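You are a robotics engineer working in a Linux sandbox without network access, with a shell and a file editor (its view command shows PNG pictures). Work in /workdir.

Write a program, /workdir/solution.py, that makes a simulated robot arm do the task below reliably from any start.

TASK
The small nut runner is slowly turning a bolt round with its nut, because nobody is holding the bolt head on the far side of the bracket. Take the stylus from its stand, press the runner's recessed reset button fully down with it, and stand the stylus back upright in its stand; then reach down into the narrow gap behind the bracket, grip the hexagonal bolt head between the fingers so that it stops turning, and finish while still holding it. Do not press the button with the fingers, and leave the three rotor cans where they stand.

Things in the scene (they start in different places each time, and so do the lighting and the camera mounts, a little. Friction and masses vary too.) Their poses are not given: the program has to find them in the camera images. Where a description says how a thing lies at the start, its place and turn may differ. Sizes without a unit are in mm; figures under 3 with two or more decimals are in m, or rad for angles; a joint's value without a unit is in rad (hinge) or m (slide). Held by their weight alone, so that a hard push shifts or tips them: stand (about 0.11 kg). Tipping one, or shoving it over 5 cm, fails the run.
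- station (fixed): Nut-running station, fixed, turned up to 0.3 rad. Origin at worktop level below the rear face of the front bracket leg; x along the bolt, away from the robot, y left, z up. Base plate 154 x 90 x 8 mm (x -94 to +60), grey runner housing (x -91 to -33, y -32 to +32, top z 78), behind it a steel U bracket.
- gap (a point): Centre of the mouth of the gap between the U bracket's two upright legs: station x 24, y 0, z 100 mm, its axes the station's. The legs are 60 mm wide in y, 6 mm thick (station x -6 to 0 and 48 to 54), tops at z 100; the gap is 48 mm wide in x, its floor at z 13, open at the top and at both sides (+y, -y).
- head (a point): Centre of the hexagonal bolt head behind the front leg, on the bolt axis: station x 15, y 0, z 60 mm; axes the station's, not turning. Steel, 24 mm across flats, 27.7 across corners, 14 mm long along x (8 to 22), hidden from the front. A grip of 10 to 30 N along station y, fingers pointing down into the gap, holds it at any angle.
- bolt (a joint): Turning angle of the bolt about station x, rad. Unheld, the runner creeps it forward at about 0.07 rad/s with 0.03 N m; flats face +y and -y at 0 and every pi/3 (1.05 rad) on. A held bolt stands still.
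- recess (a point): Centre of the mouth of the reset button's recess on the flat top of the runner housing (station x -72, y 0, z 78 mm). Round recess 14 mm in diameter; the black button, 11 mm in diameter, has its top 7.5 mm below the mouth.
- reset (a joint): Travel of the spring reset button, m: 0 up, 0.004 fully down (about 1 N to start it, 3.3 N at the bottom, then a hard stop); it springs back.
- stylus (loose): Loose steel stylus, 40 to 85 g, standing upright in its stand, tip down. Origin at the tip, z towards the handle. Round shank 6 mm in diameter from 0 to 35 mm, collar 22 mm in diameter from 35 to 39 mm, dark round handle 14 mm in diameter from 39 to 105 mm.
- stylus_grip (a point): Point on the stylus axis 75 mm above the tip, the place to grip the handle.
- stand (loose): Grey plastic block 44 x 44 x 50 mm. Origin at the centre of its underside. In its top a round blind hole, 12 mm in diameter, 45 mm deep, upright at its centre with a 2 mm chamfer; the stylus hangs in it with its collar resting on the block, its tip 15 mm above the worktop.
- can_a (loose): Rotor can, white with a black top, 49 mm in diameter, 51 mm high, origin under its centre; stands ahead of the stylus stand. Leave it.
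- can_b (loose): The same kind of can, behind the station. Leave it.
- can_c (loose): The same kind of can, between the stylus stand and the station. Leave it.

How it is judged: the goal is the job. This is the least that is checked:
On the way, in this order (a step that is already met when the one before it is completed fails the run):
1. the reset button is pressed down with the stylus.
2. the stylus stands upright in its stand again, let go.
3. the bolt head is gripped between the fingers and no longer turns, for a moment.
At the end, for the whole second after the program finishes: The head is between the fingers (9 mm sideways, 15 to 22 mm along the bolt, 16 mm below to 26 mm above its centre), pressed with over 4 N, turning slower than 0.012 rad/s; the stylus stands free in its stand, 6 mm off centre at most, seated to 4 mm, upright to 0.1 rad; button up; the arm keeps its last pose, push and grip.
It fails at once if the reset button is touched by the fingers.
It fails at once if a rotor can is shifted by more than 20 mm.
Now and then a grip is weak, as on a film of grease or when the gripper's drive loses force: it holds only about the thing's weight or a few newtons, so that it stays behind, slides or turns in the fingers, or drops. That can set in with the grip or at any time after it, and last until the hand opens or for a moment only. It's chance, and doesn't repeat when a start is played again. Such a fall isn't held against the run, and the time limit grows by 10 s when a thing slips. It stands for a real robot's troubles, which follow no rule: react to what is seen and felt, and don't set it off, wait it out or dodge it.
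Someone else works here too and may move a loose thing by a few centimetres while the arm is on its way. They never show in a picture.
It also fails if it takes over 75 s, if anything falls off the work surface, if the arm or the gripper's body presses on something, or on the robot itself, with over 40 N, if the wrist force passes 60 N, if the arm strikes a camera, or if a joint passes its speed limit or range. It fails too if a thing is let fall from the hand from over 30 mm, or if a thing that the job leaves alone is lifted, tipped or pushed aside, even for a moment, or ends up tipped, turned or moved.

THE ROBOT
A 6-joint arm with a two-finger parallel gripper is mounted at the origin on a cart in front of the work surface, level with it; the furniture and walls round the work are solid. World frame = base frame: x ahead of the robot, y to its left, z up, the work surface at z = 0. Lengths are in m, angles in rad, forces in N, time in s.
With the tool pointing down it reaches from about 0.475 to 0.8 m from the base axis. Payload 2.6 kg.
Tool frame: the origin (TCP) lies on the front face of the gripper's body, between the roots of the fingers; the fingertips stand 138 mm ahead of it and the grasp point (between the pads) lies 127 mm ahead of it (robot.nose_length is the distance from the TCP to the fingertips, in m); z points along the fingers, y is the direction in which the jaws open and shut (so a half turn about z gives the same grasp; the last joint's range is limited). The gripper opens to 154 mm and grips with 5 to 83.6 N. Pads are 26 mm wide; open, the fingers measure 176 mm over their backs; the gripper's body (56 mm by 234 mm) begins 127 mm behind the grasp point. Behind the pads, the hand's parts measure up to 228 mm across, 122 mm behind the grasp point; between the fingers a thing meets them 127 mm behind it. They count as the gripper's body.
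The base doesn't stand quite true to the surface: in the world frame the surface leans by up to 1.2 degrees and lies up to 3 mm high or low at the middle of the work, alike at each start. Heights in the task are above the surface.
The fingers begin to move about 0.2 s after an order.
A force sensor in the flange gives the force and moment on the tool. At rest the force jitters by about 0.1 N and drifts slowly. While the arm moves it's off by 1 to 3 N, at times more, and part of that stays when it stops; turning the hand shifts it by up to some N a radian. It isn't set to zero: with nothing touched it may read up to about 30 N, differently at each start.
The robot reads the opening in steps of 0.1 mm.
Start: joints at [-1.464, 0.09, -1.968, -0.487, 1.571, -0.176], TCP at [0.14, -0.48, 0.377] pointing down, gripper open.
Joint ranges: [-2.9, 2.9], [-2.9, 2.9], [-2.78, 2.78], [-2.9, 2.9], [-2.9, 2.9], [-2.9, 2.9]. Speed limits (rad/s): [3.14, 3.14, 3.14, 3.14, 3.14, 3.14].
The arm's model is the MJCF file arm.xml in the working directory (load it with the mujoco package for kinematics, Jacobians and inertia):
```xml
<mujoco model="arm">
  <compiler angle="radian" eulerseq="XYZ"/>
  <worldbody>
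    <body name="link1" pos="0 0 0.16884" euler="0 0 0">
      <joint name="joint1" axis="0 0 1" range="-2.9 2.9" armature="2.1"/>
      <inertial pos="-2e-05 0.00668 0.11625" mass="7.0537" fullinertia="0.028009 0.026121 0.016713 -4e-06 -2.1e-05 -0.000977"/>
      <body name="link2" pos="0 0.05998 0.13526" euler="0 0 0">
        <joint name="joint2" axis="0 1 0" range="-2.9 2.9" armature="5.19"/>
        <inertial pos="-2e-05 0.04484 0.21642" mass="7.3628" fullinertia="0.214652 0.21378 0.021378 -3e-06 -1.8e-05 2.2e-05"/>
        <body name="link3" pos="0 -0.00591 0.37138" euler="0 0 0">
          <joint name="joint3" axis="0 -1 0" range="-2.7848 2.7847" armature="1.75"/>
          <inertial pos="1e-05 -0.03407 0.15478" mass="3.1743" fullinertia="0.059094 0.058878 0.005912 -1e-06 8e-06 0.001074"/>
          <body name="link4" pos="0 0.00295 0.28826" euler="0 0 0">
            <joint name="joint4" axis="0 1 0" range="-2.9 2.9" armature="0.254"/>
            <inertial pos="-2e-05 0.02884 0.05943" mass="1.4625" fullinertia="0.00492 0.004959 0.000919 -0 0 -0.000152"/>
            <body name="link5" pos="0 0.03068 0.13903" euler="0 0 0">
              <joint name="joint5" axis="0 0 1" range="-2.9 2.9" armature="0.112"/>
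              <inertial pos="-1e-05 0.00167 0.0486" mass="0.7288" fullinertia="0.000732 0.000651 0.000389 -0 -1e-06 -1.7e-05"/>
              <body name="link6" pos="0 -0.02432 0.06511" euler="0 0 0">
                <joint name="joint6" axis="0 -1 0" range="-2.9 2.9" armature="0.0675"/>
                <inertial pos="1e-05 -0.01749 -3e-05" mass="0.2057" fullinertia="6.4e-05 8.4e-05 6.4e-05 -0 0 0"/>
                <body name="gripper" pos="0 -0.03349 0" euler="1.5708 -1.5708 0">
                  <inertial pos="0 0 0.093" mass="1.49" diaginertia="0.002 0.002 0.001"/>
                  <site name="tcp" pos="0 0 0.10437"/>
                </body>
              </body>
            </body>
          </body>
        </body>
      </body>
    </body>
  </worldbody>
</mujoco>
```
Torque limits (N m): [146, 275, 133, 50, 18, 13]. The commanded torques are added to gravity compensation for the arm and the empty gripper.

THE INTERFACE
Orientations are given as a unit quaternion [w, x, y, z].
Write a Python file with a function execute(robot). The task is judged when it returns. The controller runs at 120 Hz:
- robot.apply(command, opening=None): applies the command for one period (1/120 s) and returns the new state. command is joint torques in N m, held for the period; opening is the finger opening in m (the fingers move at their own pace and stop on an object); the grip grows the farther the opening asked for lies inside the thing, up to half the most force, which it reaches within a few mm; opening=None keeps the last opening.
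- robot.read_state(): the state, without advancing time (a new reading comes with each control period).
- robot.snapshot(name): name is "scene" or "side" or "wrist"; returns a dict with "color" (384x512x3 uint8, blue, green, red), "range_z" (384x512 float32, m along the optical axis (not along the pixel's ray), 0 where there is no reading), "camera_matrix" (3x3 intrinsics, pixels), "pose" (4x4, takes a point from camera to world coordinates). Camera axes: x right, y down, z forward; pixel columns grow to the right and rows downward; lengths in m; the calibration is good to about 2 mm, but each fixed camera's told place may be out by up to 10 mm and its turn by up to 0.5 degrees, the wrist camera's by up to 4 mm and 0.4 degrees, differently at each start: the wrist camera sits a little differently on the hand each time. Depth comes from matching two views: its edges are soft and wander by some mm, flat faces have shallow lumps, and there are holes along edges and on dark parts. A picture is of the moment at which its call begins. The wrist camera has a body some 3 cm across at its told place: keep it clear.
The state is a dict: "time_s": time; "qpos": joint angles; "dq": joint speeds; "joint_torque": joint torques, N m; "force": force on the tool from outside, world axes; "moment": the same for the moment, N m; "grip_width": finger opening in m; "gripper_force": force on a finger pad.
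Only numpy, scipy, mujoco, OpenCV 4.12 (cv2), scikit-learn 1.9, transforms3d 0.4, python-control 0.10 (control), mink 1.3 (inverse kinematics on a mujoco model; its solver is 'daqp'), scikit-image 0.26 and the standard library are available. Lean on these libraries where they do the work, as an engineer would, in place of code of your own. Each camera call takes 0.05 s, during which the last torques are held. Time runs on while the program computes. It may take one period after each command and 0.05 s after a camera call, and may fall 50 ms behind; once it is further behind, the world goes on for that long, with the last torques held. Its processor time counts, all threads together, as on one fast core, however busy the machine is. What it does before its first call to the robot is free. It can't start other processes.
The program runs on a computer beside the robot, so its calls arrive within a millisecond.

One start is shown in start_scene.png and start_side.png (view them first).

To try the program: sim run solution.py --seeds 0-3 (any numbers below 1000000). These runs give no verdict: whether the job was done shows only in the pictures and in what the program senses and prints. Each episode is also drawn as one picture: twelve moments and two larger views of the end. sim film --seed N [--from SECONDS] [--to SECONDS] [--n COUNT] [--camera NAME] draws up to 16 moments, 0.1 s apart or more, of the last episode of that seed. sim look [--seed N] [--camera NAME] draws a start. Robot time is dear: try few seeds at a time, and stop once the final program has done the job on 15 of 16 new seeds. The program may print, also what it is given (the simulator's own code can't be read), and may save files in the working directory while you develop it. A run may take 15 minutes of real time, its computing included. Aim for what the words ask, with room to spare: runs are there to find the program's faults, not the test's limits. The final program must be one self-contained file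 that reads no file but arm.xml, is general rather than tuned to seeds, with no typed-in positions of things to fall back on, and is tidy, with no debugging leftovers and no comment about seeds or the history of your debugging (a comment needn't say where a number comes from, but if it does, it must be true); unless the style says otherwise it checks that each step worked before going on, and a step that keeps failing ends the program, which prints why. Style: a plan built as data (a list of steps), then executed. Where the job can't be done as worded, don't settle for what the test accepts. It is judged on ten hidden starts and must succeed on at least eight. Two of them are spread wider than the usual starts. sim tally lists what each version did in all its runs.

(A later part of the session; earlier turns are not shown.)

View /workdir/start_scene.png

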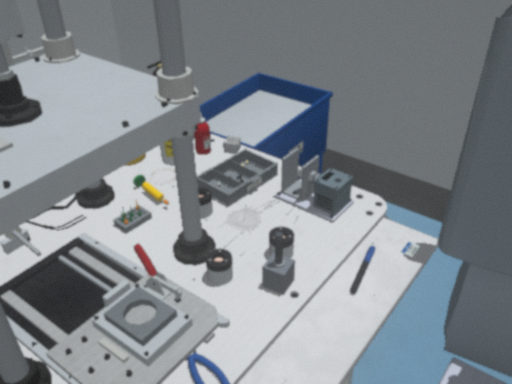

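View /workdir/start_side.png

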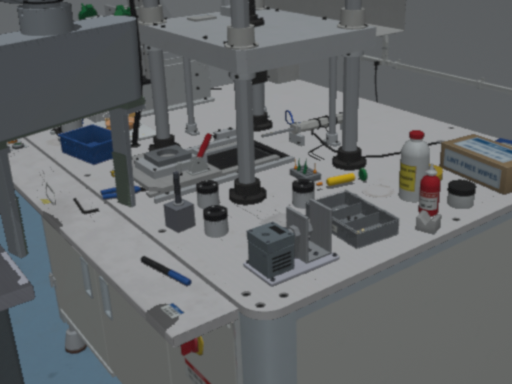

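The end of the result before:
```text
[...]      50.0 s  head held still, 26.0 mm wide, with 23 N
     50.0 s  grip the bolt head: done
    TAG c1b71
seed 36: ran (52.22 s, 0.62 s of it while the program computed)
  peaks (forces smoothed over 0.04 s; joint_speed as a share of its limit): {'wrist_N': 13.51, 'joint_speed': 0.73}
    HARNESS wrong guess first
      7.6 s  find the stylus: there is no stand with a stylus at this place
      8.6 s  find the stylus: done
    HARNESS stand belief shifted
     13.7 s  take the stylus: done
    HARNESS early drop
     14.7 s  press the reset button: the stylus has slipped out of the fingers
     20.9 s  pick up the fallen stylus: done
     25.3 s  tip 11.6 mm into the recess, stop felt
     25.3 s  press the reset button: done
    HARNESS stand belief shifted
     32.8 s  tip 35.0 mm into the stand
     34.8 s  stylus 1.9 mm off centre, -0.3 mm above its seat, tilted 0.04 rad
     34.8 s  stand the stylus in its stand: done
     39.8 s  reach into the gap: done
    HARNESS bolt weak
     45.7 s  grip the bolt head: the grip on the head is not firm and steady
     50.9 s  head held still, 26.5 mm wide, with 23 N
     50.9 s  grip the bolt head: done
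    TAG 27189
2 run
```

```bash
cd /workdir; python -m pyflakes solution.py 2>&1 | head; awk 'length>104{print FILENAME": "FNR": "length}' solution.py; grep -n -i -e dbg -e seed solution.py; wc -l solution.py; sed -n '/^class Job/,$p' solution.py
```

```text
solution.py: 978: 107
solution.py: 1138: 107
1228 solution.py
class Job:
    """What is known about the scene, and the looks and moves that the steps share."""

    def __init__(self, robot):
        self.robot = robot
        self.arm = Arm(robot)
        self.camera_place = np.zeros(3)     # the wrist camera's told place in the tool frame
        self.camera_error = np.zeros(3)     # correction to that place
        self.fixed_error = {}               # correction to each fixed camera's pose
        self.wrist_views = []
        self.furniture = np.empty((0, 3))   # points on tall things
        self.clutter = np.empty((0, 3))     # points on low things, mapped if the stylus falls
        self.station = None
        self.stand_guesses = []             # from the fixed cameras, the likeliest first
        self.stand = None
        self.grip = None                    # the held stylus in the tool frame
        self.gripped_width = HANDLE

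    def note(self, text):
        print(f"{self.arm.state['time_s']:5.1f} s  {text}")

    def look(self, name="wrist"):
        self.arm.rest()
        shot = self.robot.snapshot(name)
        told = np.linalg.solve(self.arm.bench, shot["pose"])
        if name != "wrist":
            return View(shot, self.fixed_error.get(name, np.eye(4)) @ told)
        tool = self.arm.tool
        self.camera_place = np.linalg.solve(tool, told)[:3, 3]
        self.wrist_views.append(View(shot, pose(tool[:3, :3] @ self.camera_error) @ told))
        return self.wrist_views[-1]

    def clearance(self, q, points):
        """Least distance from the hand, its camera, the wrist and the forearm to `points`."""
        joints = self.arm.joint_centres(q)
        local = transform(np.linalg.inv(self.arm.fk(q)), points)
        fingers = np.array([PAD_HALF_WIDTH, self.arm.opening / 2 + 0.012])
        return min(np.min(d, initial=1.0) for d in (
            box_distance(local, (-0.028, -0.117, -0.105), (0.028, 0.117, 0.006)),
            box_distance(local, (*-fingers, 0), (*fingers, FINGERTIP_DEPTH)),
            np.linalg.norm(local - self.camera_place, axis=1) - 0.025,
            segment_distance(local, -0.10 * UP, -0.20 * UP) - 0.032,
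            segment_distance(points, joints[3], joints[4]) - 0.05,
            segment_distance(points, joints[2], joints[3]) - 0.06))

    def room(self, q):
        """Clearance that can be relied on from the furniture."""
        return self.clearance(q, self.furniture) - FURNITURE_DOUBT

    def room_in_clutter(self, q):
        return min(self.room(q), self.clearance(q, self.clutter))

    def roomiest(self, options, measure, enough, least):
        """The first option (a list of tool poses) with `enough` room, else the roomiest.

        None if no option has more than `least`.
        """
        best, most = None, least
        for poses in options:
            room = 1.0
            for T in poses:
                q = self.arm.reach(T)
                room = -1.0 if q is None else min(room, measure(q))
                if room <= most:
                    break
            else:
                best, most = poses, room
                if room > enough:
                    break
        return best

    def choose(self, options):
        poses = self.roomiest(options, self.room, 0.012, -0.01)
        if poses is None:
            raise StepFailed("no pose in reach keeps the hand clear of the furniture")
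        return poses

    def choose_in_clutter(self, options, enough):
        return self.roomiest(options, self.room_in_clutter, enough, 0.004)

    @staticmethod
    def upright_options(tips, grip):
        """Ways to hold the stylus upright with its tip at each of `tips`.

        Those with the camera on the base's side, away from the furniture, come first.
        """
        turns = (0.2, 0.1, 0.3, 0.0, 0.45, 0.6, -0.3, 0.9, -0.6, 1.2, -0.9, 1.5, -1.2, 1.8, -1.5, 2.1)
        return ([pose(tip, (np.pi + turn) * UP) @ np.linalg.inv(grip) for tip in tips]
                for turn in turns)

    def poses_for(self, tips, grip=None):
        """Tool poses for the upright stylus at `tips`. With no `grip` yet, the hand may lean."""
        grips = [grip] if grip is not None else [
            np.linalg.inv(hand_at(STYLUS_GRIP * UP, 0, -lean)) for lean in (0, 0.2, 0.4)]
        return self.choose(poses for grip in grips for poses in self.upright_options(tips, grip))

    def tool_for_tip(self, point):
        """Tool pose that holds the stylus upright with its tip at `point`, turning least."""
        return pose(point, heading(self.arm.target @ self.grip) * UP) @ np.linalg.inv(self.grip)

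    def travel(self, goal, guard=None):
        """Move across the bench, swerving towards the base if furniture is near the direct way."""
        arm = self.arm
        start, end = arm.q, arm.reach(goal)
        if end is None:
            raise StepFailed("a pose is out of reach")
        a, b = (transform(T, GRASP_DEPTH * UP) for T in (arm.target, goal))
        enough = min(0.015, self.room(start), self.room(end)) - 0.003
        best, most = None, min(-0.01, enough)
        for swerve in (0.0, 0.04, 0.08, 0.12, 0.16):
            path, room = [start], 1.0
            for u in np.linspace(0, 1, 13)[1:]:
                q = start + u * (end - start)
                T = arm.fk(q)
                point = a + u * (b - a) - (swerve * np.sin(np.pi * u), 0, 0)
                path.append(arm.ik(pose(point - transform(T, GRASP_DEPTH * UP)) @ T, q))
                room = -1.0 if path[-1] is None else min(room, self.room(path[-1]))
                if room <= most:
                    break
            else:
                best, most = path, room
                if room > enough:
                    break
        if best is None:
            raise StepFailed("there is no clear way past the furniture")
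        return arm.follow(best, guard=guard)

    def rise(self, height):
        """Go straight up until the fingertips and the held stylus's tip are above `height`."""
        tool = self.arm.target
        lowest = fingertip_height(tool)
        if self.grip is not None:
            lowest = min(lowest, (tool @ self.grip)[2, 3])
        if lowest < height - 0.002:
            self.arm.move(raised(tool, height - lowest))

    def see_stand(self, view, radius):
        """Update the stand's pose from a close view. Returns how far it moved, None if unseen."""
        found = find_stand_near(view, self.stand, radius)
        if found is None:
            return None
        moved, self.stand = np.linalg.norm((found - self.stand)[:2, 3]), found
        return moved

    def inspect_stand(self):
        """With the hand empty, look at the stand from above: the stylus in it, or None."""
        self.arm.opening = 0.07
        self.rise(CLEAR_HEIGHT)
        for aside in (0.0, -0.05, 0.05):
            self.travel(self.poses_for([self.stand[:3, 3] + (0, aside, 0.085)])[0])
            view = self.look()
            moved = self.see_stand(view, 0.08)
            if moved is not None:
                stylus = find_standing_stylus(view, self.stand)
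                if stylus is not None or moved < 0.01:
                    return stylus
        return None

    def stylus_gone(self):
        return self.arm.width < self.gripped_width - 0.003

    def see_grip(self, remedy=()):
        """Take a view and update the held stylus's pose; fail with `remedy` if it has gone."""
        for _ in range(3):
            view = self.look()
            if self.stylus_gone():
                self.grip = None
                raise StepFailed("the stylus has slipped out of the fingers", remedy)
            grip = find_held_stylus(view, self.arm.tool, self.grip)
            if grip is not None:
                self.grip = grip
                return view
        raise StepFailed("the stylus cannot be made out between the fingers")

    def lower_tip(self, point, remedy=()):
        """Bring the held stylus's tip to `point`; then take a view and update the grip from it."""
        bumped = self.arm.bump_guard(10)
        arrived = self.arm.move(self.tool_for_tip(point), 0.2, lambda: self.stylus_gone() or bumped())
        view = self.see_grip(remedy)
        if not arrived:
            raise StepFailed("the stylus met something on its way down")
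        return view

    def close_on(self, stylus):
        """Close the fingers on the stylus, which is at pose `stylus`."""
        arm = self.arm
        held = np.linalg.solve(arm.tool, stylus)
        along = transform(np.linalg.inv(held), GRASP_DEPTH * UP)[2]
        opening, diameter = arm.opening, HANDLE if along > 0.035 else SHANK
        arm.set_fingers(diameter + 0.006)
        arm.set_fingers(0.0)
        if abs(arm.width - diameter) > 0.003 or arm.squeeze < 15:
            arm.set_fingers(opening)
            raise StepFailed("the fingers did not close firmly on the stylus")
        self.gripped_width = arm.width
        pitch = np.arctan2(-held[0, 2], -held[2, 2])
        self.grip = pose(held[:3, 3] * (1, 0, 1), (0, pitch, 0)) @ pose(rotvec=(np.pi, 0, 0))

    def let_go(self, opening):
        self.arm.set_fingers(opening)
        self.grip = None

    def search_stylus(self):
        """Pose of the fallen stylus, once it has come to rest."""
        arm = self.arm
        self.rise(CLEAR_HEIGHT)
        self.grip, arm.opening = None, 0.11
        recess, stand = transform(self.station, RECESS), self.stand[:3, 3]
        earlier = self.wrist_views[:10]
        for spot in (None, (recess + stand) / 2, recess, stand):
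            if spot is not None:
                self.travel(self.poses_for([(*spot[:2], 0.125)])[0])
            arm.set_fingers(0.11)
            stylus = None
            for _ in range(6):
                view = self.look()
                before, stylus = stylus, find_standing_stylus(view, self.stand)
                if stylus is None:
                    stylus = find_fallen_stylus(view, earlier)
                if stylus is None:
                    break
                if before is not None and abs(stylus - before)[:3, 3].max() < 0.004:
                    self.map_clutter(view, stylus)
                    return stylus
                arm.hold(0.25)
        raise StepFailed("the stylus is not seen lying still anywhere near")

    def map_clutter(self, view, stylus):
        """Keep points on all the things that stand on the bench, but for the stylus."""
        near = view.cloud()
        near = near[(near[:, 2] > 0.012) & (stylus_gaps(stylus, near) > 0.008)]
        far = np.vstack([self.look(name).cloud() for name in self.fixed_error])
        far = far[(far[:, 2] > 0.06) & (stylus_gaps(stylus, far) > 0.03)]
        points = np.vstack([near, far])
        self.clutter = thinned(points[(points[:, 2] < CLEAR_HEIGHT) & (points[:, 0] > 0.3)
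                                      & (stylus_gaps(stylus, points) < 0.4)], 0.005)

    def open_places(self):
        """A few places with bare, level bench all round them, the most open first."""
        xs, ys = np.arange(0.3, 0.8, 0.005), np.arange(-0.6, 0.3, 0.005)
        grid = level_grid(xs, ys, 0)
        bare = np.any([abs(view.beyond(grid)) < 0.003 for view in self.wrist_views], axis=0)
        taken = cKDTree(self.clutter[:, :2]).query(grid[..., :2], distance_upper_bound=0.005)[0]
        bare = cv2.morphologyEx(np.uint8(bare), cv2.MORPH_CLOSE, np.ones((5, 5))) & np.isinf(taken)
        room = cv2.distanceTransform(bare, cv2.DIST_L2, 5) * 0.005
        for _ in range(6):
            place = grid[np.unravel_index(room.argmax(), room.shape)]
            if room.max() < 0.035:
                return
            yield place
            room[np.linalg.norm(grid - place, axis=-1) < 0.04] = 0

    def pick(self, stylus, grasp):
        """Come down on the free stylus with the hand at `grasp`, grip it and lift it."""
        arm = self.arm
        self.travel(raised(grasp, max(0.05, CLEAR_HEIGHT - fingertip_height(grasp))))
        if not arm.move(raised(grasp, 0.008), 0.2, arm.bump_guard(9)):
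            raise StepFailed("the hand met something on its way down to the stylus")
        handle_ends = transform(stylus, np.outer((0.039, STYLUS_LENGTH), UP))
        seen = find_free_stylus(self.look(), stylus, handle_ends[:, 2].min() - 0.002)
        aim = transform(np.linalg.solve(stylus, grasp), GRASP_DEPTH * UP)[2] * UP
        if seen is None or abs(grasp[:3, 1] @ (transform(seen, aim) - transform(stylus, aim))) > 0.005:
            raise StepFailed("the stylus is no longer where it was seen")
        if arm.feel_down(0.011, 5, 0.015):
            arm.move(raised(arm.target, 0.002))
        self.close_on(seen)
        self.rise(CLEAR_HEIGHT)


def grasp_across(stylus, along, lean, flip=False):
    """Tool poses down to a grasp with the jaws level and across the stylus, `along` from its tip.

    The hand leans towards the handle's end by `lean`; `flip` puts the camera on that side too.
    """
    point, axis = transform(stylus, along * UP), stylus[:3, 2]
    T = hand_at(point, np.arctan2(-axis[1], -axis[0]) + flip * np.pi, -lean if flip else lean)
    if axis[2] < 0.3:   # lying: the pads reach only as far down as the handle's underside
        T = raised(T, point[2] - 0.0065 - fingertip_height(T))
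    return [raised(T, height) for height in (0, 0.03, 0.06, 0.11)]


def slanting_grasps(stylus):
    """Grasps from which the hand can bring the stylus upright while leaning under one radian."""
    tilt = np.arccos(stylus[2, 2])
    return (grasp_across(stylus, along, tilt - pitch) for along in (STYLUS_GRIP, 0.09)
            for pitch in (0, 0.4, 0.8, 0.95, 0.65) if -0.3 < tilt - pitch < 0.9)


# ------------------------------------------------------------------------------------- steps

def survey(job):
    """Find the station, the stylus and the tall furniture roughly with the fixed cameras."""
    views, tall = [], []
    job.fixed_error = {}
    job.look()
    for name in ("scene", "side"):
        view = job.look(name)
        job.fixed_error[name] = np.linalg.inv(surface_frame(view.cloud(3)))
        view.pose = job.fixed_error[name] @ view.pose
        views.append(view)
        points = view.cloud()
        tall.append(points[box_distance(points, (0.35, -0.7, CLEAR_HEIGHT), (0.85, 0.5, 0.8)) < 0])
    tall = np.vstack(tall)
    job.furniture = thinned(tall[cKDTree(tall).query(tall, 5)[0][:, -1] < 0.012], 0.008)

    xs, ys = np.arange(0.3, 0.85, 0.004), np.arange(-0.6, 0.6, 0.004)
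    grid = level_grid(xs, ys, 0)
    yaws = np.linspace(-0.5, 0.5, 11)
    score = match_shape(views, STATION_SHAPE, xs, ys, yaws, 0.012, (0.008, 0.02))
    job.station, quality = best_match(score, xs, ys, yaws)
    if quality < 0.3:
        raise StepFailed("the fixed cameras do not show the station")

    yaws = np.arange(3) * np.pi / 6
    score = match_shape(views, STAND_SHAPE + HANDLE_SHAPE, xs, ys, yaws, 0.012, (0.008, 0.02))
    overhead = cKDTree(job.furniture[:, :2]).query(grid[..., :2], distance_upper_bound=0.02)[0]
    score[:, np.isfinite(overhead)] = -1
    job.stand_guesses = []
    for _ in range(FIND.tries):
        job.stand_guesses.append(best_match(score, xs, ys, yaws)[0])
        score[:, np.linalg.norm(grid - job.stand_guesses[-1][:3, 3], axis=-1) < 0.04] = -1


def measure_station(job):
    """See the housing from two opposite hand turns: gives its pose and the camera's offset."""
    arm = job.arm
    arm.opening = 0.11
    spot = transform(job.station, RECESS) + 0.085 * UP
    stops = [job.choose([hand_at(spot, yaw)] for yaw in (0.0, -0.3, -0.6))[0],
             job.poses_for([spot - STYLUS_GRIP * UP])[0]]
    yaws = heading(job.station) + np.linspace(-0.2, 0.2, 5)
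    views, sights, surfaces, turns = [], [], [], []
    for stop in stops:
        job.travel(stop)
        view = job.look()
        surface = surface_frame(view.cloud(3))
        view.pose = np.linalg.solve(surface, view.pose)
        found = find_near(view, job.station, 0.03, STATION_SHAPE, yaws, housing_edges)
        if found is None:
            raise StepFailed("the wrist camera does not show the station where expected")
        view.pose = surface @ view.pose
        views.append(view)
        sights.append(surface @ found)
        surfaces.append(surface[:3, :3])
        turns.append(arm.tool[:3, :3])

    # An error in the camera's place turns with the hand, so it shows as a disagreement.
    recesses = [transform(T, RECESS) for T in sights]
    error = np.r_[np.linalg.solve((turns[0] - turns[1])[:2, :2], (recesses[1] - recesses[0])[:2]), 0]
    if np.linalg.norm(error) > 0.01 or abs(heading(sights[0]) - heading(sights[1])) > 0.06:
        raise StepFailed("the two views of the station disagree")
    recess = np.mean([p + R @ error for p, R in zip(recesses, turns)], axis=0)
    lean = pose(rotvec=Rotation.from_matrix(surfaces).mean().as_rotvec())
    station = pose(recess) @ lean @ pose(rotvec=np.mean([heading(T) for T in sights]) * UP) @ pose(-RECESS)
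    bench = lean @ pose(np.linalg.solve(lean, station)[2, 3] * UP)
    station = np.linalg.solve(bench, station)

    # Bring what the fixed cameras saw into line with the wrist camera.
    shift = pose((station - job.station)[:3, 3])
    arm.bench, job.camera_error = arm.bench @ bench, error
    job.station, job.furniture = station, transform(shift, job.furniture)
    job.stand_guesses = [shift @ T for T in job.stand_guesses]
    job.fixed_error = {name: shift @ T @ bench for name, T in job.fixed_error.items()}
    for view, R in zip(views, turns):
        view.pose = np.linalg.solve(bench, pose(R @ error) @ view.pose)
    job.wrist_views = views


def find_stand(job):
    """Confirm with the wrist camera the likeliest place of the stand not yet tried."""
    job.stand = job.stand_guesses.pop(0)
    if job.inspect_stand() is None:
        raise StepFailed("there is no stand with a stylus at this place")


def take_stylus(job):
    """Grip the handle from above, lift the stylus out and see how it sits in the fingers."""
    arm = job.arm
    if job.grip is not None:
        return
    stylus = job.inspect_stand()
    if stylus is None:
        raise StepFailed("the stylus is not seen standing in its stand", [PICK_UP])
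    tip = grip_point(stylus) - STYLUS_GRIP * UP
    hover, grasp = job.poses_for([tip + 0.052 * UP, tip])

    def confirm_place():
        seen = find_standing_stylus(job.look(), job.stand)
        if seen is None or np.linalg.norm(grip_point(seen) - grip_point(stylus)) > 0.004:
            raise StepFailed("the stylus is no longer where it was seen")

    arm.opening = 0.05
    job.travel(hover)
    confirm_place()
    if not arm.move(grasp, 0.1, arm.bump_guard(8)):
        raise StepFailed("the hand met something on its way down to the stylus")
    confirm_place()
    job.close_on(pose(tip))
    gripped = job.grip
    job.rise(CARRY_HEIGHT)
    job.see_grip()
    if np.linalg.norm((job.grip - gripped)[:3, 3]) > 0.008:
        raise StepFailed("the stylus slid in the fingers as it was lifted", [RETURN])


def press_reset(job):
    """Lower the tip into the recess until the button's hard stop pushes back."""
    arm = job.arm
    recess = transform(job.station, RECESS)
    job.rise(CARRY_HEIGHT)
    job.travel(job.poses_for([(*recess[:2], CARRY_HEIGHT), recess], job.grip)[0], job.stylus_gone)
    view = job.see_grip([PICK_UP])
    # Aim by one picture of both the stylus and the recess, in which camera errors cancel.
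    housing = find_near(view, job.station, 0.008, HOUSING_SHAPE, [heading(job.station)], housing_edges)
    if housing is not None:
        recess = transform(housing, RECESS)
    job.lower_tip(recess + 0.006 * UP, [PICK_UP])
    if np.linalg.norm((arm.target @ job.grip)[:3, 3] - recess - 0.006 * UP) > 0.002:
        raise StepFailed("the stylus shifted in the fingers")
    stopped = arm.feel_down(0.006 + BUTTON_DOWN + 0.006, 8, 0.012)
    job.see_grip([PICK_UP])
    depth = recess[2] - (arm.tool @ job.grip)[2, 3]
    job.note(f"tip {1000 * depth:.1f} mm into the recess, stop {'felt' if stopped else 'not felt'}")
    if not stopped:
        raise StepFailed("the stylus gave way in the fingers", [RETURN, TAKE])
    if abs(depth - BUTTON_DOWN) > 0.003:
        raise StepFailed("the tip did not reach the button's stop")


def insert_stylus(job):
    """Find the stand again, lower the stylus until its collar seats, and let go."""
    arm = job.arm
    job.rise(CARRY_HEIGHT)
    for aside in (0.0, -0.05, 0.05):
        over = job.stand[:3, 3] + (0, aside, CARRY_HEIGHT)
        job.travel(job.poses_for([over, over - 0.1 * UP], job.grip)[0], job.stylus_gone)
        moved = job.see_stand(job.see_grip(), 0.08)
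        if moved is not None:
            break
    else:
        raise StepFailed("the stand is not seen")
    top = transform(job.stand, STAND_TOP * UP)
    if aside or moved > 0.01:
        over = job.stand[:3, 3] + CARRY_HEIGHT * UP
        job.travel(job.poses_for([over, over - 0.1 * UP], job.grip)[0], job.stylus_gone)
    moved = job.see_stand(job.lower_tip(top + 0.03 * UP), 0.02)
    if moved is None or moved > 0.006:
        raise StepFailed("the stand is no longer where it was seen")
    top = transform(job.stand, STAND_TOP * UP)
    job.lower_tip(top + 0.005 * UP)
    if np.linalg.norm((arm.target @ job.grip)[:3, 3] - top - 0.005 * UP) > 0.002:
        raise StepFailed("the stylus shifted in the fingers")
    seated = STAND_TOP - TIP_SEATED
    arm.feel_down(0.005 + seated + 0.003, 5, 0.02)
    job.see_grip()
    depth = top[2] - (arm.tool @ job.grip)[2, 3]
    job.note(f"tip {1000 * depth:.1f} mm into the stand")
    if depth < seated - 0.006:
        raise StepFailed("the stylus did not go into the hole")
    job.let_go(0.05)


def return_stylus(job):
    """Put the stylus back if it is in the hand, and see that it stands seated and upright."""
    if job.grip is not None:
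        insert_stylus(job)
    stylus = job.inspect_stand()
    if stylus is None:
        raise StepFailed("the stylus is not seen standing in its stand", [PICK_UP])
    collar = transform(np.linalg.solve(job.stand, stylus), 0.035 * UP) - STAND_TOP * UP
    tilt = np.arccos(stylus[2, 2])
    job.note(f"stylus {1000 * np.hypot(*collar[:2]):.1f} mm off centre, "
             f"{1000 * collar[2]:.1f} mm above its seat, tilted {tilt:.2f} rad")
    if np.hypot(*collar[:2]) > 0.005 or collar[2] > 0.003 or tilt > 0.08:
        raise StepFailed("the stylus is not seated upright", [TAKE])


def pick_up_stylus(job):
    """Pick the fallen stylus up at a slant, so that the hand can hold it upright again."""
    if job.grip is None or job.stylus_gone():
        stylus = job.search_stylus()
        if np.linalg.norm((stylus - raised(job.stand, TIP_SEATED))[:3, 3]) < 0.01:
            take_stylus(job)
            return
        job.arm.opening = 0.03
        poses = job.choose_in_clutter(slanting_grasps(stylus), 0.012)
        if poses is None:
            raise StepFailed("there is no room for a slanting grip on the stylus", [LAY_OUT])
        job.pick(stylus, poses[0])
    job.see_grip()


def lay_out_stylus(job):
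    """Lift the stylus crosswise and lay it on bare bench, turned for a slanting grip."""
    arm = job.arm
    if job.grip is None or job.stylus_gone():
        stylus = job.search_stylus()
        arm.opening = 0.024
        options = (grasp_across(stylus, along, lean, flip) for lean in (0, 0.35, -0.35)
                   for along in (STYLUS_GRIP, 0.057, 0.095, 0.015) for flip in (False, True))
        poses = job.choose_in_clutter(options, 0.008)
        if poses is None:
            raise StepFailed("there is no room for the fingers round the stylus")
        job.pick(stylus, poses[0])
    tool = np.linalg.inv(job.grip)
    if tool[0, 3] < 0:
        tool = pose(rotvec=np.pi * UP) @ tool

    def layouts():
        for x, y, _ in job.open_places():
            for turn in np.arctan2(y, x) + np.array([1.57, -1.57, 1.1, -1.1, 2.0, -2.0]):
                lying = stylus_along((x, y, 0.009), (np.cos(turn), np.sin(turn), -0.06))
                if stylus_gaps(lying, job.clutter).min() > 0.015:
                    yield [raised(lying @ tool, CLEAR_HEIGHT), lying @ tool, *next(slanting_grasps(lying))]

    poses = job.choose_in_clutter(layouts(), 0.02)
    if poses is None:
        raise StepFailed("there is no open place to lay the stylus")
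    if not job.travel(poses[0], job.stylus_gone):
        raise StepFailed("the stylus has slipped out of the fingers")
    # The fingers stay off the bench: opening them while they press on it would jam them.
    if arm.move(raised(poses[1], 0.03), 0.3, arm.bump_guard(8)):
        arm.move(raised(poses[1], 0.005), 0.05, arm.bump_guard(5))
    job.let_go(0.03)


def reach_into_gap(job):
    """Lower the open fingers on both sides of the head, leaning away from furniture if need be."""
    arm = job.arm
    arm.opening = 0.05
    grips = (job.station @ pose(HEAD_GRIP, (roll, 0, 0)) @ hand_at(-0.004 * UP, 0)
             for roll in (0, 0.1, -0.1, 0.2, -0.2, 0.3, -0.3, 0.4, -0.4))
    above, _, grip = job.choose([T @ pose(-back * UP) for back in (0.1, 0.05, 0)] for T in grips)
    job.rise(CLEAR_HEIGHT)
    job.travel(above)
    if not arm.move(grip, 0.12, arm.bump_guard(10)):
        arm.move(above)
        raise StepFailed("the hand met something on its way into the gap")


def grip_head(job):
    """Squeeze the head and watch the grip: a hexagon that turns changes its width and force."""
    arm = job.arm
    arm.set_fingers(0.032)
    zero, sideways = arm.force(16), arm.target[:3, 1]
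    recent = deque(maxlen=round(1.5 / DT))
    for _ in range(round(8 / DT)):
        if abs(arm.squeeze - HEAD_FORCE) > 3:
            rate = 0.003 if arm.squeeze < 1 else 0.00004 * (HEAD_FORCE - arm.squeeze)
            arm.opening = max(arm.opening - rate * DT, 0.02)
        if arm.squeeze < 10:    # yield to the first pad that touches, so that the hand centres
            push = (arm.force() - zero) @ sideways
            arm.nudge(0.0005 * np.clip(push - np.clip(push, -2, 2), -8, 8) * DT * sideways)
        else:
            arm.rest()
        recent.append((arm.squeeze, arm.width))
        (weakest, narrowest), (force_change, width_change) = np.min(recent, 0), np.ptp(recent, 0)
        if len(recent) < recent.maxlen or width_change > 0.00015:
            continue
        if 15 < weakest < 30 and force_change < 1.5 and 0.022 < narrowest < 0.029:
            job.note(f"head held still, {1000 * arm.width:.1f} mm wide, with {arm.squeeze:.0f} N")
            return
        if arm.opening < arm.width - 0.002 or narrowest < 0.022:
            break
    raise StepFailed("the grip on the head is not firm and steady")


@dataclass(frozen=True)
class Step:
    name: str
    action: Callable
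    tries: int


SURVEY = Step("survey the bench", survey, 2)
MEASURE = Step("measure the station", measure_station, 3)
FIND = Step("find the stylus", find_stand, 3)
TAKE = Step("take the stylus", take_stylus, 5)
PRESS = Step("press the reset button", press_reset, 5)
RETURN = Step("stand the stylus in its stand", return_stylus, 6)
REACH = Step("reach into the gap", reach_into_gap, 3)
GRIP = Step("grip the bolt head", grip_head, 4)
PICK_UP = Step("pick up the fallen stylus", pick_up_stylus, 4)
LAY_OUT = Step("lay the stylus in the open", lay_out_stylus, 3)

PLAN = [SURVEY, MEASURE, FIND, TAKE, PRESS, RETURN, REACH, GRIP]


def execute(robot):
    cv2.setNumThreads(0)
    job = Job(robot)
    pending, failures = deque(PLAN), Counter()
    while pending:
        step = pending.popleft()
        try:
            step.action(job)
            job.note(f"{step.name}: done")
        except StepFailed as failure:
            failures[step] += 1
            job.note(f"{step.name}: {failure}")
            if failures[step] >= step.tries:
                job.note(f"giving up: could not {step.name} in {step.tries} tries")
                return
            pending.extendleft(reversed(failure.remedy + [step]))
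```

```bash
cd /workdir; python - <<'E'
s=open('solution.py').read()
def rep(a,b):
    global s
    assert a in s,a
    s=s.replace(a,b)
rep("    arm.feel_down(0.005 + seated + 0.003, 5, 0.02)","    stopped = arm.feel_down(0.005 + seated + 0.005, 5, 0.02)")
rep("if depth < seated - 0.006:","if depth < seated - 0.006 or (not stopped and depth > seated + 0.003):")
rep('''    station = pose(recess) @ lean @ pose(rotvec=np.mean([heading(T) for T in sights]) * UP) @ pose(-RECESS)
''','''    yaw = np.mean([heading(T) for T in sights])
    station = pose(recess) @ lean @ pose(rotvec=yaw * UP) @ pose(-RECESS)
''')
rep('''                    yield [raised(lying @ tool, CLEAR_HEIGHT), lying @ tool, *next(slanting_grasps(lying))]
''','''                    place = lying @ tool
                    yield [raised(place, CLEAR_HEIGHT), place, *next(slanting_grasps(lying))]
''')
open('solution.py','w').write(s)
E
sim run solution.py --seeds 1000-1007 > data/f1.txt; grep -v -e ': done' -e printed data/f1.txt; grep -c 'grip the bolt head: done' data/f1.txt
```

```text
seed 1000: ran (33.98 s, 0.48 s of it while the program computed)
  peaks (forces smoothed over 0.04 s; joint_speed as a share of its limit): {'wrist_N': 17.36, 'joint_speed': 0.73}
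     14.5 s  tip 11.2 mm into the recess, stop felt
     20.8 s  tip 34.6 mm into the stand
     22.7 s  stylus 1.7 mm off centre, -0.0 mm above its seat, tilted 0.02 rad
     32.7 s  head held still, 23.9 mm wide, with 27 N
seed 1001: ran (34.23 s, 0.63 s of it while the program computed)
  peaks (forces smoothed over 0.04 s; joint_speed as a share of its limit): {'wrist_N': 15.72, 'joint_speed': 0.73}
     14.6 s  tip 12.2 mm into the recess, stop felt
     20.9 s  tip 35.4 mm into the stand
     22.8 s  stylus 0.7 mm off centre, -0.8 mm above its seat, tilted 0.02 rad
     32.9 s  head held still, 26.5 mm wide, with 23 N
seed 1002: ran (34.13 s, 0.54 s of it while the program computed)
  peaks (forces smoothed over 0.04 s; joint_speed as a share of its limit): {'wrist_N': 16.57, 'joint_speed': 0.73}
     14.6 s  tip 11.1 mm into the recess, stop felt
     20.8 s  tip 34.5 mm into the stand
     22.7 s  stylus 2.3 mm off centre, -0.2 mm above its seat, tilted 0.02 rad
     32.8 s  head held still, 24.2 mm wide, with 23 N
seed 1003: ran (34.49 s, 0.62 s of it while the program computed)
  peaks (forces smoothed over 0.04 s; joint_speed as a share of its limit): {'wrist_N': 16.98, 'joint_speed': 0.73}
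     14.8 s  tip 12.0 mm into the recess, stop felt
     21.2 s  tip 35.2 mm into the stand
     23.2 s  stylus 1.1 mm off centre, -0.7 mm above its seat, tilted 0.01 rad
     33.2 s  head held still, 23.9 mm wide, with 24 N
seed 1004: ran (33.9 s, 0.44 s of it while the program computed)
  peaks (forces smoothed over 0.04 s; joint_speed as a share of its limit): {'wrist_N': 16.46, 'joint_speed': 0.73}
     14.4 s  tip 11.9 mm into the recess, stop felt
     20.4 s  tip 35.1 mm into the stand
     22.3 s  stylus 2.3 mm off centre, -0.2 mm above its seat, tilted 0.01 rad
     32.6 s  head held still, 24.7 mm wide, with 23 N
seed 1005: ran (35.86 s, 0.63 s of it while the program computed)
  peaks (forces smoothed over 0.04 s; joint_speed as a share of its limit): {'wrist_N': 17.21, 'joint_speed': 0.73}
     15.0 s  tip 11.8 mm into the recess, stop felt
     21.7 s  tip 35.1 mm into the stand
     23.6 s  stylus 1.3 mm off centre, -0.1 mm above its seat, tilted 0.03 rad
     34.6 s  head held still, 23.9 mm wide, with 23 N
seed 1006: ran (34.62 s, 0.59 s of it while the program computed)
  peaks (forces smoothed over 0.04 s; joint_speed as a share of its limit): {'wrist_N': 15.44, 'joint_speed': 0.73}
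     15.2 s  tip 11.9 mm into the recess, stop felt
     21.5 s  tip 34.7 mm into the stand
     23.4 s  stylus 1.9 mm off centre, -0.3 mm above its seat, tilted 0.01 rad
     33.3 s  head held still, 26.7 mm wide, with 23 N
seed 1007: ran (36.98 s, 0.57 s of it while the program computed)
  peaks (forces smoothed over 0.04 s; joint_speed as a share of its limit): {'wrist_N': 17.42, 'joint_speed': 0.73}
     12.6 s  press the reset button: the stylus shifted in the fingers
     16.5 s  tip 11.7 mm into the recess, stop felt
     22.9 s  tip 34.9 mm into the stand
     24.8 s  stylus 0.3 mm off centre, -0.2 mm above its seat, tilted 0.02 rad
     35.7 s  head held still, 24.4 mm wide, with 23 N
seed 1000 drawn, picture: /workdir/pics/film_73_1000.png
seed 1001 drawn, picture: /workdir/pics/film_73_1001.png
seed 1002 drawn, picture: /workdir/pics/film_73_1002.png
seed 1003 drawn, picture: /workdir/pics/film_73_1003.png
seed 1004 drawn, picture: /workdir/pics/film_73_1004.png
seed 1005 drawn, picture: /workdir/pics/film_73_1005.png
seed 1006 drawn, picture: /workdir/pics/film_73_1006.png
seed 1007 drawn, picture: /workdir/pics/film_73_1007.png
8 run
8
```

```bash
cd /workdir; sim run solution.py --seeds 1008-1015 > data/f2.txt; grep -v -e ': done' -e printed -e drawn data/f2.txt; grep -c 'grip the bolt head: done' data/f2.txt; python - <<'E'
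import cv2,glob,numpy as np
I=[cv2.resize(cv2.imread(sorted(glob.glob('pics/film_*_%d.png'%s))[-1])[675:],(800,300),interpolation=cv2.INTER_AREA) for s in range(1000,1016)]
for k in (0,1): cv2.imwrite('pics/end%d.png'%k,np.vstack([np.hstack(I[8*k+i:8*k+i+2]) for i in range(0,8,2)]))
E
sim tally solution.py | tail -8
```

View /workdir/pics/end0.png

View /workdir/pics/end1.png

```text
seed 1008: ran (36.82 s, 0.59 s of it while the program computed)
  peaks (forces smoothed over 0.04 s; joint_speed as a share of its limit): {'wrist_N': 17.92, 'joint_speed': 0.73}
     15.2 s  tip 11.9 mm into the recess, stop felt
     22.0 s  tip 35.2 mm into the stand
     24.0 s  stylus 0.9 mm off centre, -0.4 mm above its seat, tilted 0.03 rad
     35.5 s  head held still, 25.8 mm wide, with 23 N
seed 1009: ran (34.07 s, 0.58 s of it while the program computed)
  peaks (forces smoothed over 0.04 s; joint_speed as a share of its limit): {'wrist_N': 16.65, 'joint_speed': 0.73}
     14.7 s  tip 11.8 mm into the recess, stop felt
     20.8 s  tip 35.1 mm into the stand
     22.7 s  stylus 2.8 mm off centre, -0.2 mm above its seat, tilted 0.01 rad
     32.8 s  head held still, 26.3 mm wide, with 23 N
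seed 1010: ran (34.46 s, 0.63 s of it while the program computed)
  peaks (forces smoothed over 0.04 s; joint_speed as a share of its limit): {'wrist_N': 14.99, 'joint_speed': 0.73}
     14.7 s  tip 12.0 mm into the recess, stop felt
     20.9 s  tip 35.1 mm into the stand
     22.8 s  stylus 2.1 mm off centre, -0.9 mm above its seat, tilted 0.01 rad
     33.2 s  head held still, 26.1 mm wide, with 23 N
seed 1011: ran (33.87 s, 0.62 s of it while the program computed)
  peaks (forces smoothed over 0.04 s; joint_speed as a share of its limit): {'wrist_N': 14.71, 'joint_speed': 0.73}
     14.5 s  tip 11.7 mm into the recess, stop felt
     20.8 s  tip 35.0 mm into the stand
     22.7 s  stylus 1.7 mm off centre, -0.3 mm above its seat, tilted 0.00 rad
     32.6 s  head held still, 26.2 mm wide, with 23 N
seed 1012: ran (36.56 s, 0.63 s of it while the program computed)
  peaks (forces smoothed over 0.04 s; joint_speed as a share of its limit): {'wrist_N': 14.92, 'joint_speed': 0.73}
     15.0 s  tip 11.6 mm into the recess, stop felt
     21.7 s  tip 34.8 mm into the stand
     23.7 s  stylus 1.3 mm off centre, -0.0 mm above its seat, tilted 0.00 rad
     35.3 s  head held still, 24.6 mm wide, with 23 N
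seed 1013: ran (34.64 s, 0.65 s of it while the program computed)
  peaks (forces smoothed over 0.04 s; joint_speed as a share of its limit): {'wrist_N': 17.07, 'joint_speed': 0.73}
     14.9 s  tip 11.8 mm into the recess, stop felt
     21.2 s  tip 35.1 mm into the stand
     23.2 s  stylus 0.9 mm off centre, -0.2 mm above its seat, tilted 0.02 rad
     33.3 s  head held still, 24.9 mm wide, with 23 N
seed 1014: ran (34.54 s, 0.62 s of it while the program computed)
  peaks (forces smoothed over 0.04 s; joint_speed as a share of its limit): {'wrist_N': 16.14, 'joint_speed': 0.73}
     14.7 s  tip 11.8 mm into the recess, stop felt
     21.1 s  tip 35.0 mm into the stand
     23.0 s  stylus 2.6 mm off centre, -0.3 mm above its seat, tilted 0.01 rad
     33.2 s  head held still, 24.0 mm wide, with 23 N
seed 1015: ran (33.53 s, 0.61 s of it while the program computed)
  peaks (forces smoothed over 0.04 s; joint_speed as a share of its limit): {'wrist_N': 15.44, 'joint_speed': 0.73}
     14.3 s  tip 11.6 mm into the recess, stop felt
     20.6 s  tip 34.9 mm into the stand
     22.6 s  stylus 1.1 mm off centre, -0.3 mm above its seat, tilted 0.02 rad
     32.2 s  head held still, 23.9 mm wide, with 27 N
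8 run
8
version 10, dev/rec.py: 4 runs, on seeds 20,24-26; peak wrist force 66 N, highest fall 98 mm, largest shift of a thing to be left alone 3 mm
version 11, dev/rec.py: 2 runs, on seeds 28-29; peak wrist force 14 N, highest fall 0 mm, largest shift of a thing to be left alone 0 mm
version 12, dev/rec.py: 2 runs, on seeds 30-31; peak wrist force 18 N, highest fall 0 mm, largest shift of a thing to be left alone 0 mm
version 13, dev/rec.py: 4 runs, on seeds 24,26,32-33; peak wrist force 16 N, highest fall 954 mm, largest shift of a thing to be left alone 1 mm
version 14, dev/rec.py: 3 runs, on seeds 12,34-35; peak wrist force 36 N, highest fall 82 mm, largest shift of a thing to be left alone 0 mm
version 15, dev/rec.py: 3 runs, on seeds 12,34-35; peak wrist force 16 N, highest fall 71 mm, largest shift of a thing to be left alone 0 mm
version 16, dev/rec.py: 2 runs, on seeds 12,36; peak wrist force 17 N, highest fall 82 mm, largest shift of a thing to be left alone 0 mm
version 17, solution.py as it stands: 16 runs, on seeds 1000-1015; peak wrist force 18 N, highest fall 0 mm, largest shift of a thing to be left alone 0 mm
```

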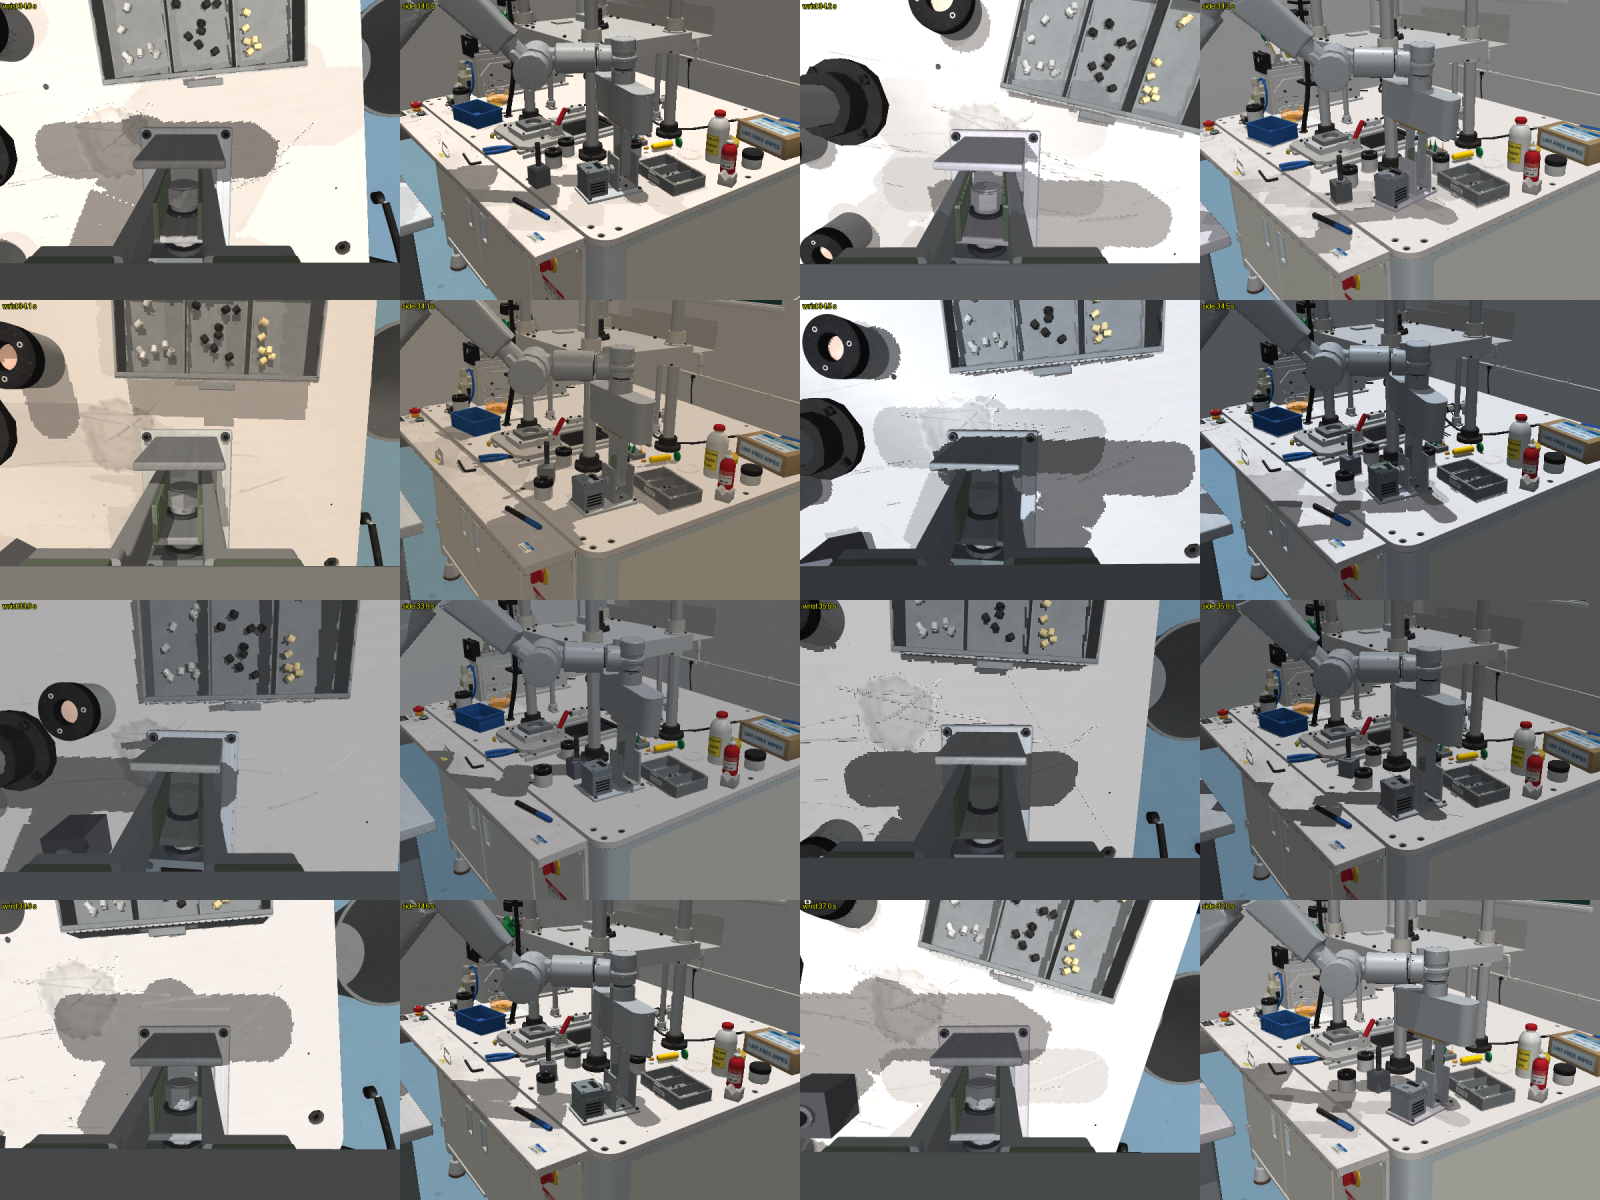

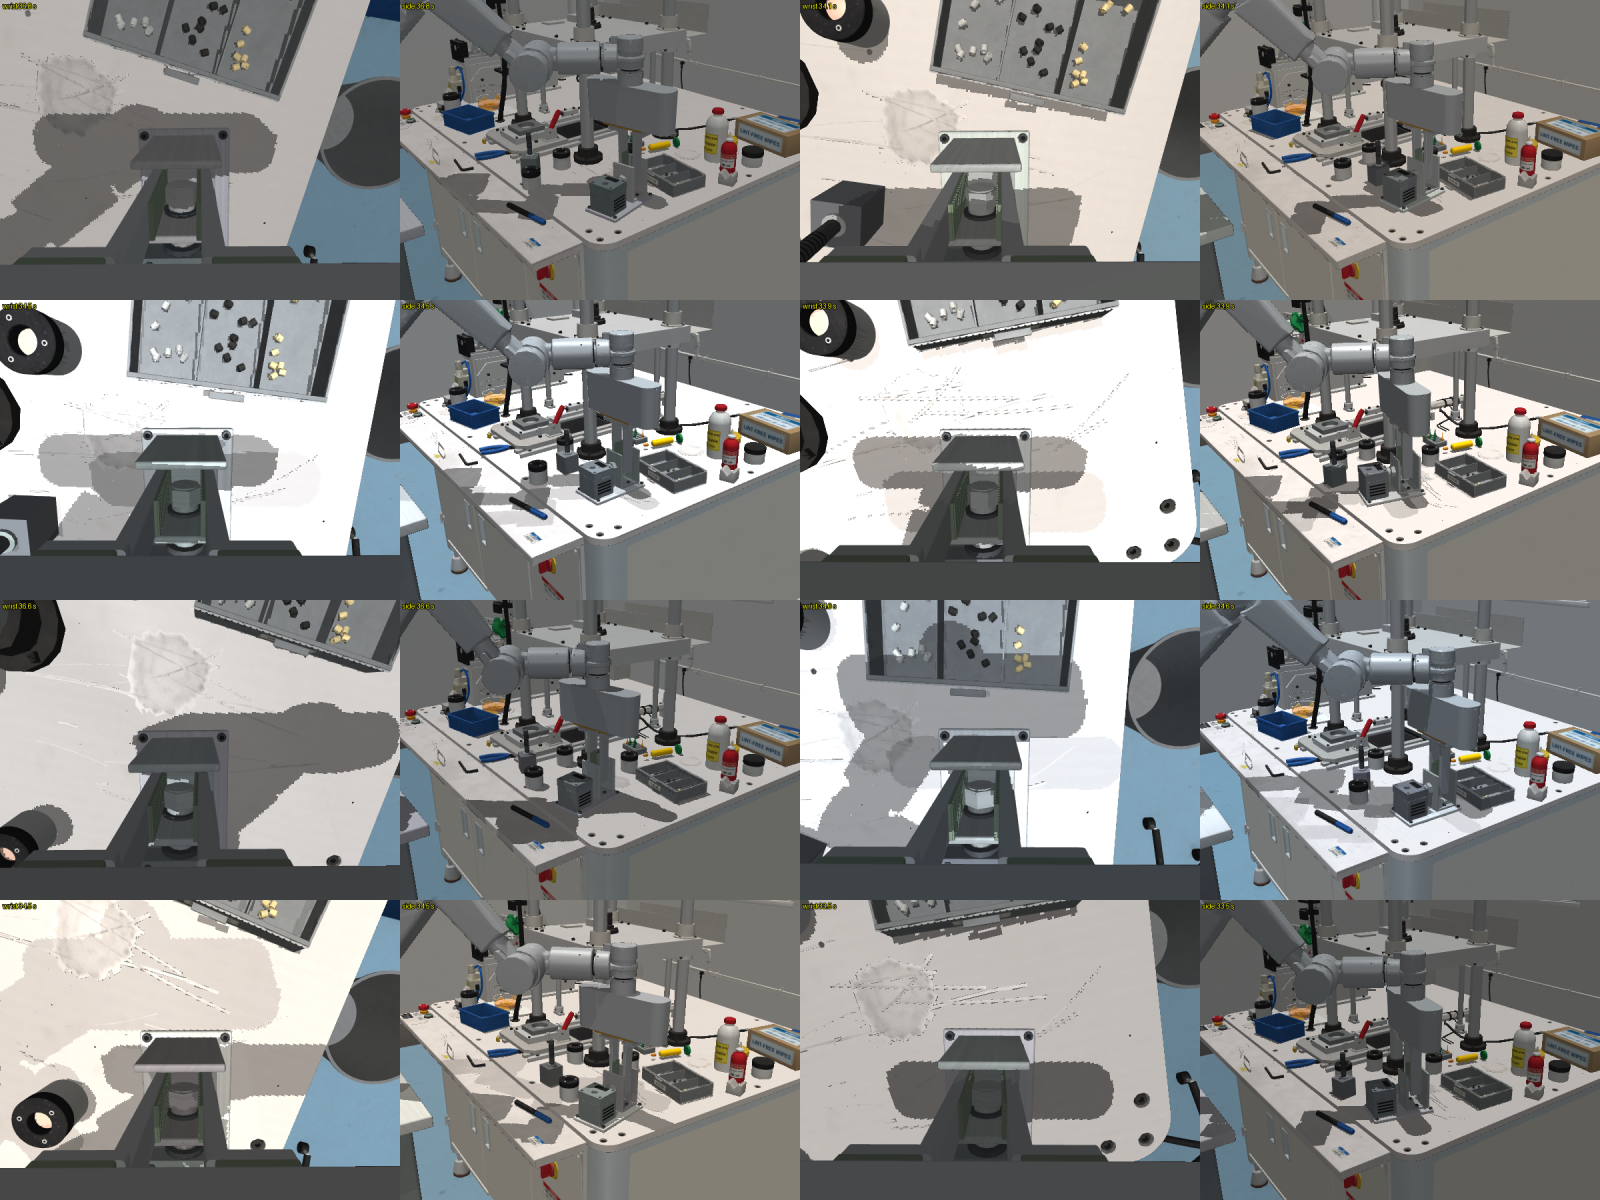

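```bash
cd /workdir; sim tally; sim film --seed 1013 --from 26 --to 34.6 --n 8 --camera wrist; cp $(ls -t pics/part_*_1013.png | head -1) pics/b.png; rm -rf __pycache__
```

View /workdir/pics/b.png

```text
versions 1-5: 19 runs
version 6, dev/rec.py: 4 runs, on seeds 0-3; peak wrist force 18 N, highest fall 0 mm, largest shift of a thing to be left alone 0 mm
version 7, dev/rec.py: 12 runs, on seeds 4-15; peak wrist force 18 N, highest fall 0 mm, largest shift of a thing to be left alone 0 mm
version 8, dev/rec.py: 4 runs, on seeds 20-23; peak wrist force 9 N, highest fall 459 mm, largest shift of a thing to be left alone 2 mm
version 9, dev/rec.py: 6 runs, on seeds 20,23-27; peak wrist force 32 N, highest fall 92 mm, largest shift of a thing to be left alone 1 mm
version 10, dev/rec.py: 4 runs, on seeds 20,24-26; peak wrist force 66 N, highest fall 98 mm, largest shift of a thing to be left alone 3 mm
version 11, dev/rec.py: 2 runs, on seeds 28-29; peak wrist force 14 N, highest fall 0 mm, largest shift of a thing to be left alone 0 mm
version 12, dev/rec.py: 2 runs, on seeds 30-31; peak wrist force 18 N, highest fall 0 mm, largest shift of a thing to be left alone 0 mm
version 13, dev/rec.py: 4 runs, on seeds 24,26,32-33; peak wrist force 16 N, highest fall 954 mm, largest shift of a thing to be left alone 1 mm
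version 14, dev/rec.py: 3 runs, on seeds 12,34-35; peak wrist force 36 N, highest fall 82 mm, largest shift of a thing to be left alone 0 mm
version 15, dev/rec.py: 3 runs, on seeds 12,34-35; peak wrist force 16 N, highest fall 71 mm, largest shift of a thing to be left alone 0 mm
version 16, dev/rec.py: 2 runs, on seeds 12,36; peak wrist force 17 N, highest fall 82 mm, largest shift of a thing to be left alone 0 mm
version 17, solution.py as it stands: 16 runs, on seeds 1000-1015; peak wrist force 18 N, highest fall 0 mm, largest shift of a thing to be left alone 0 mm
picture: /workdir/pics/part_2_1013.png
```

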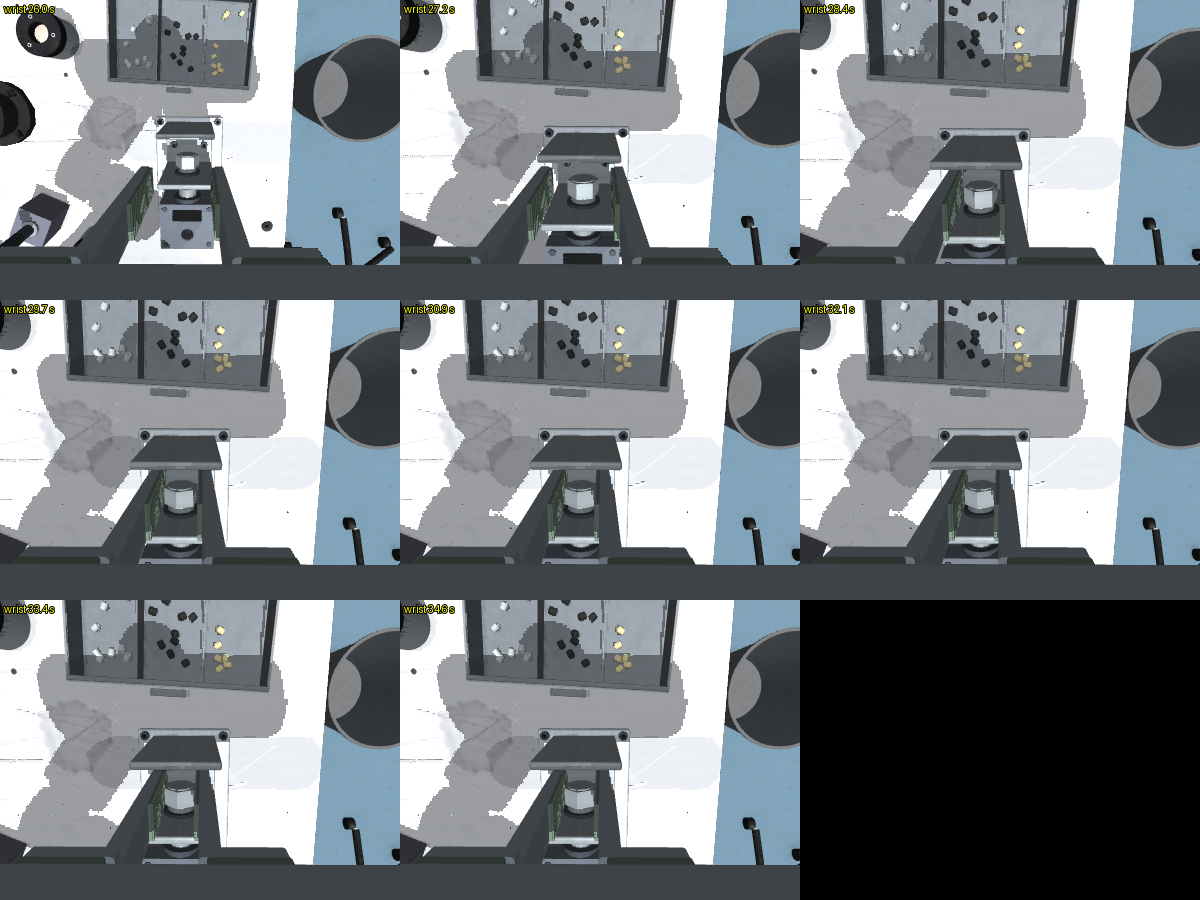

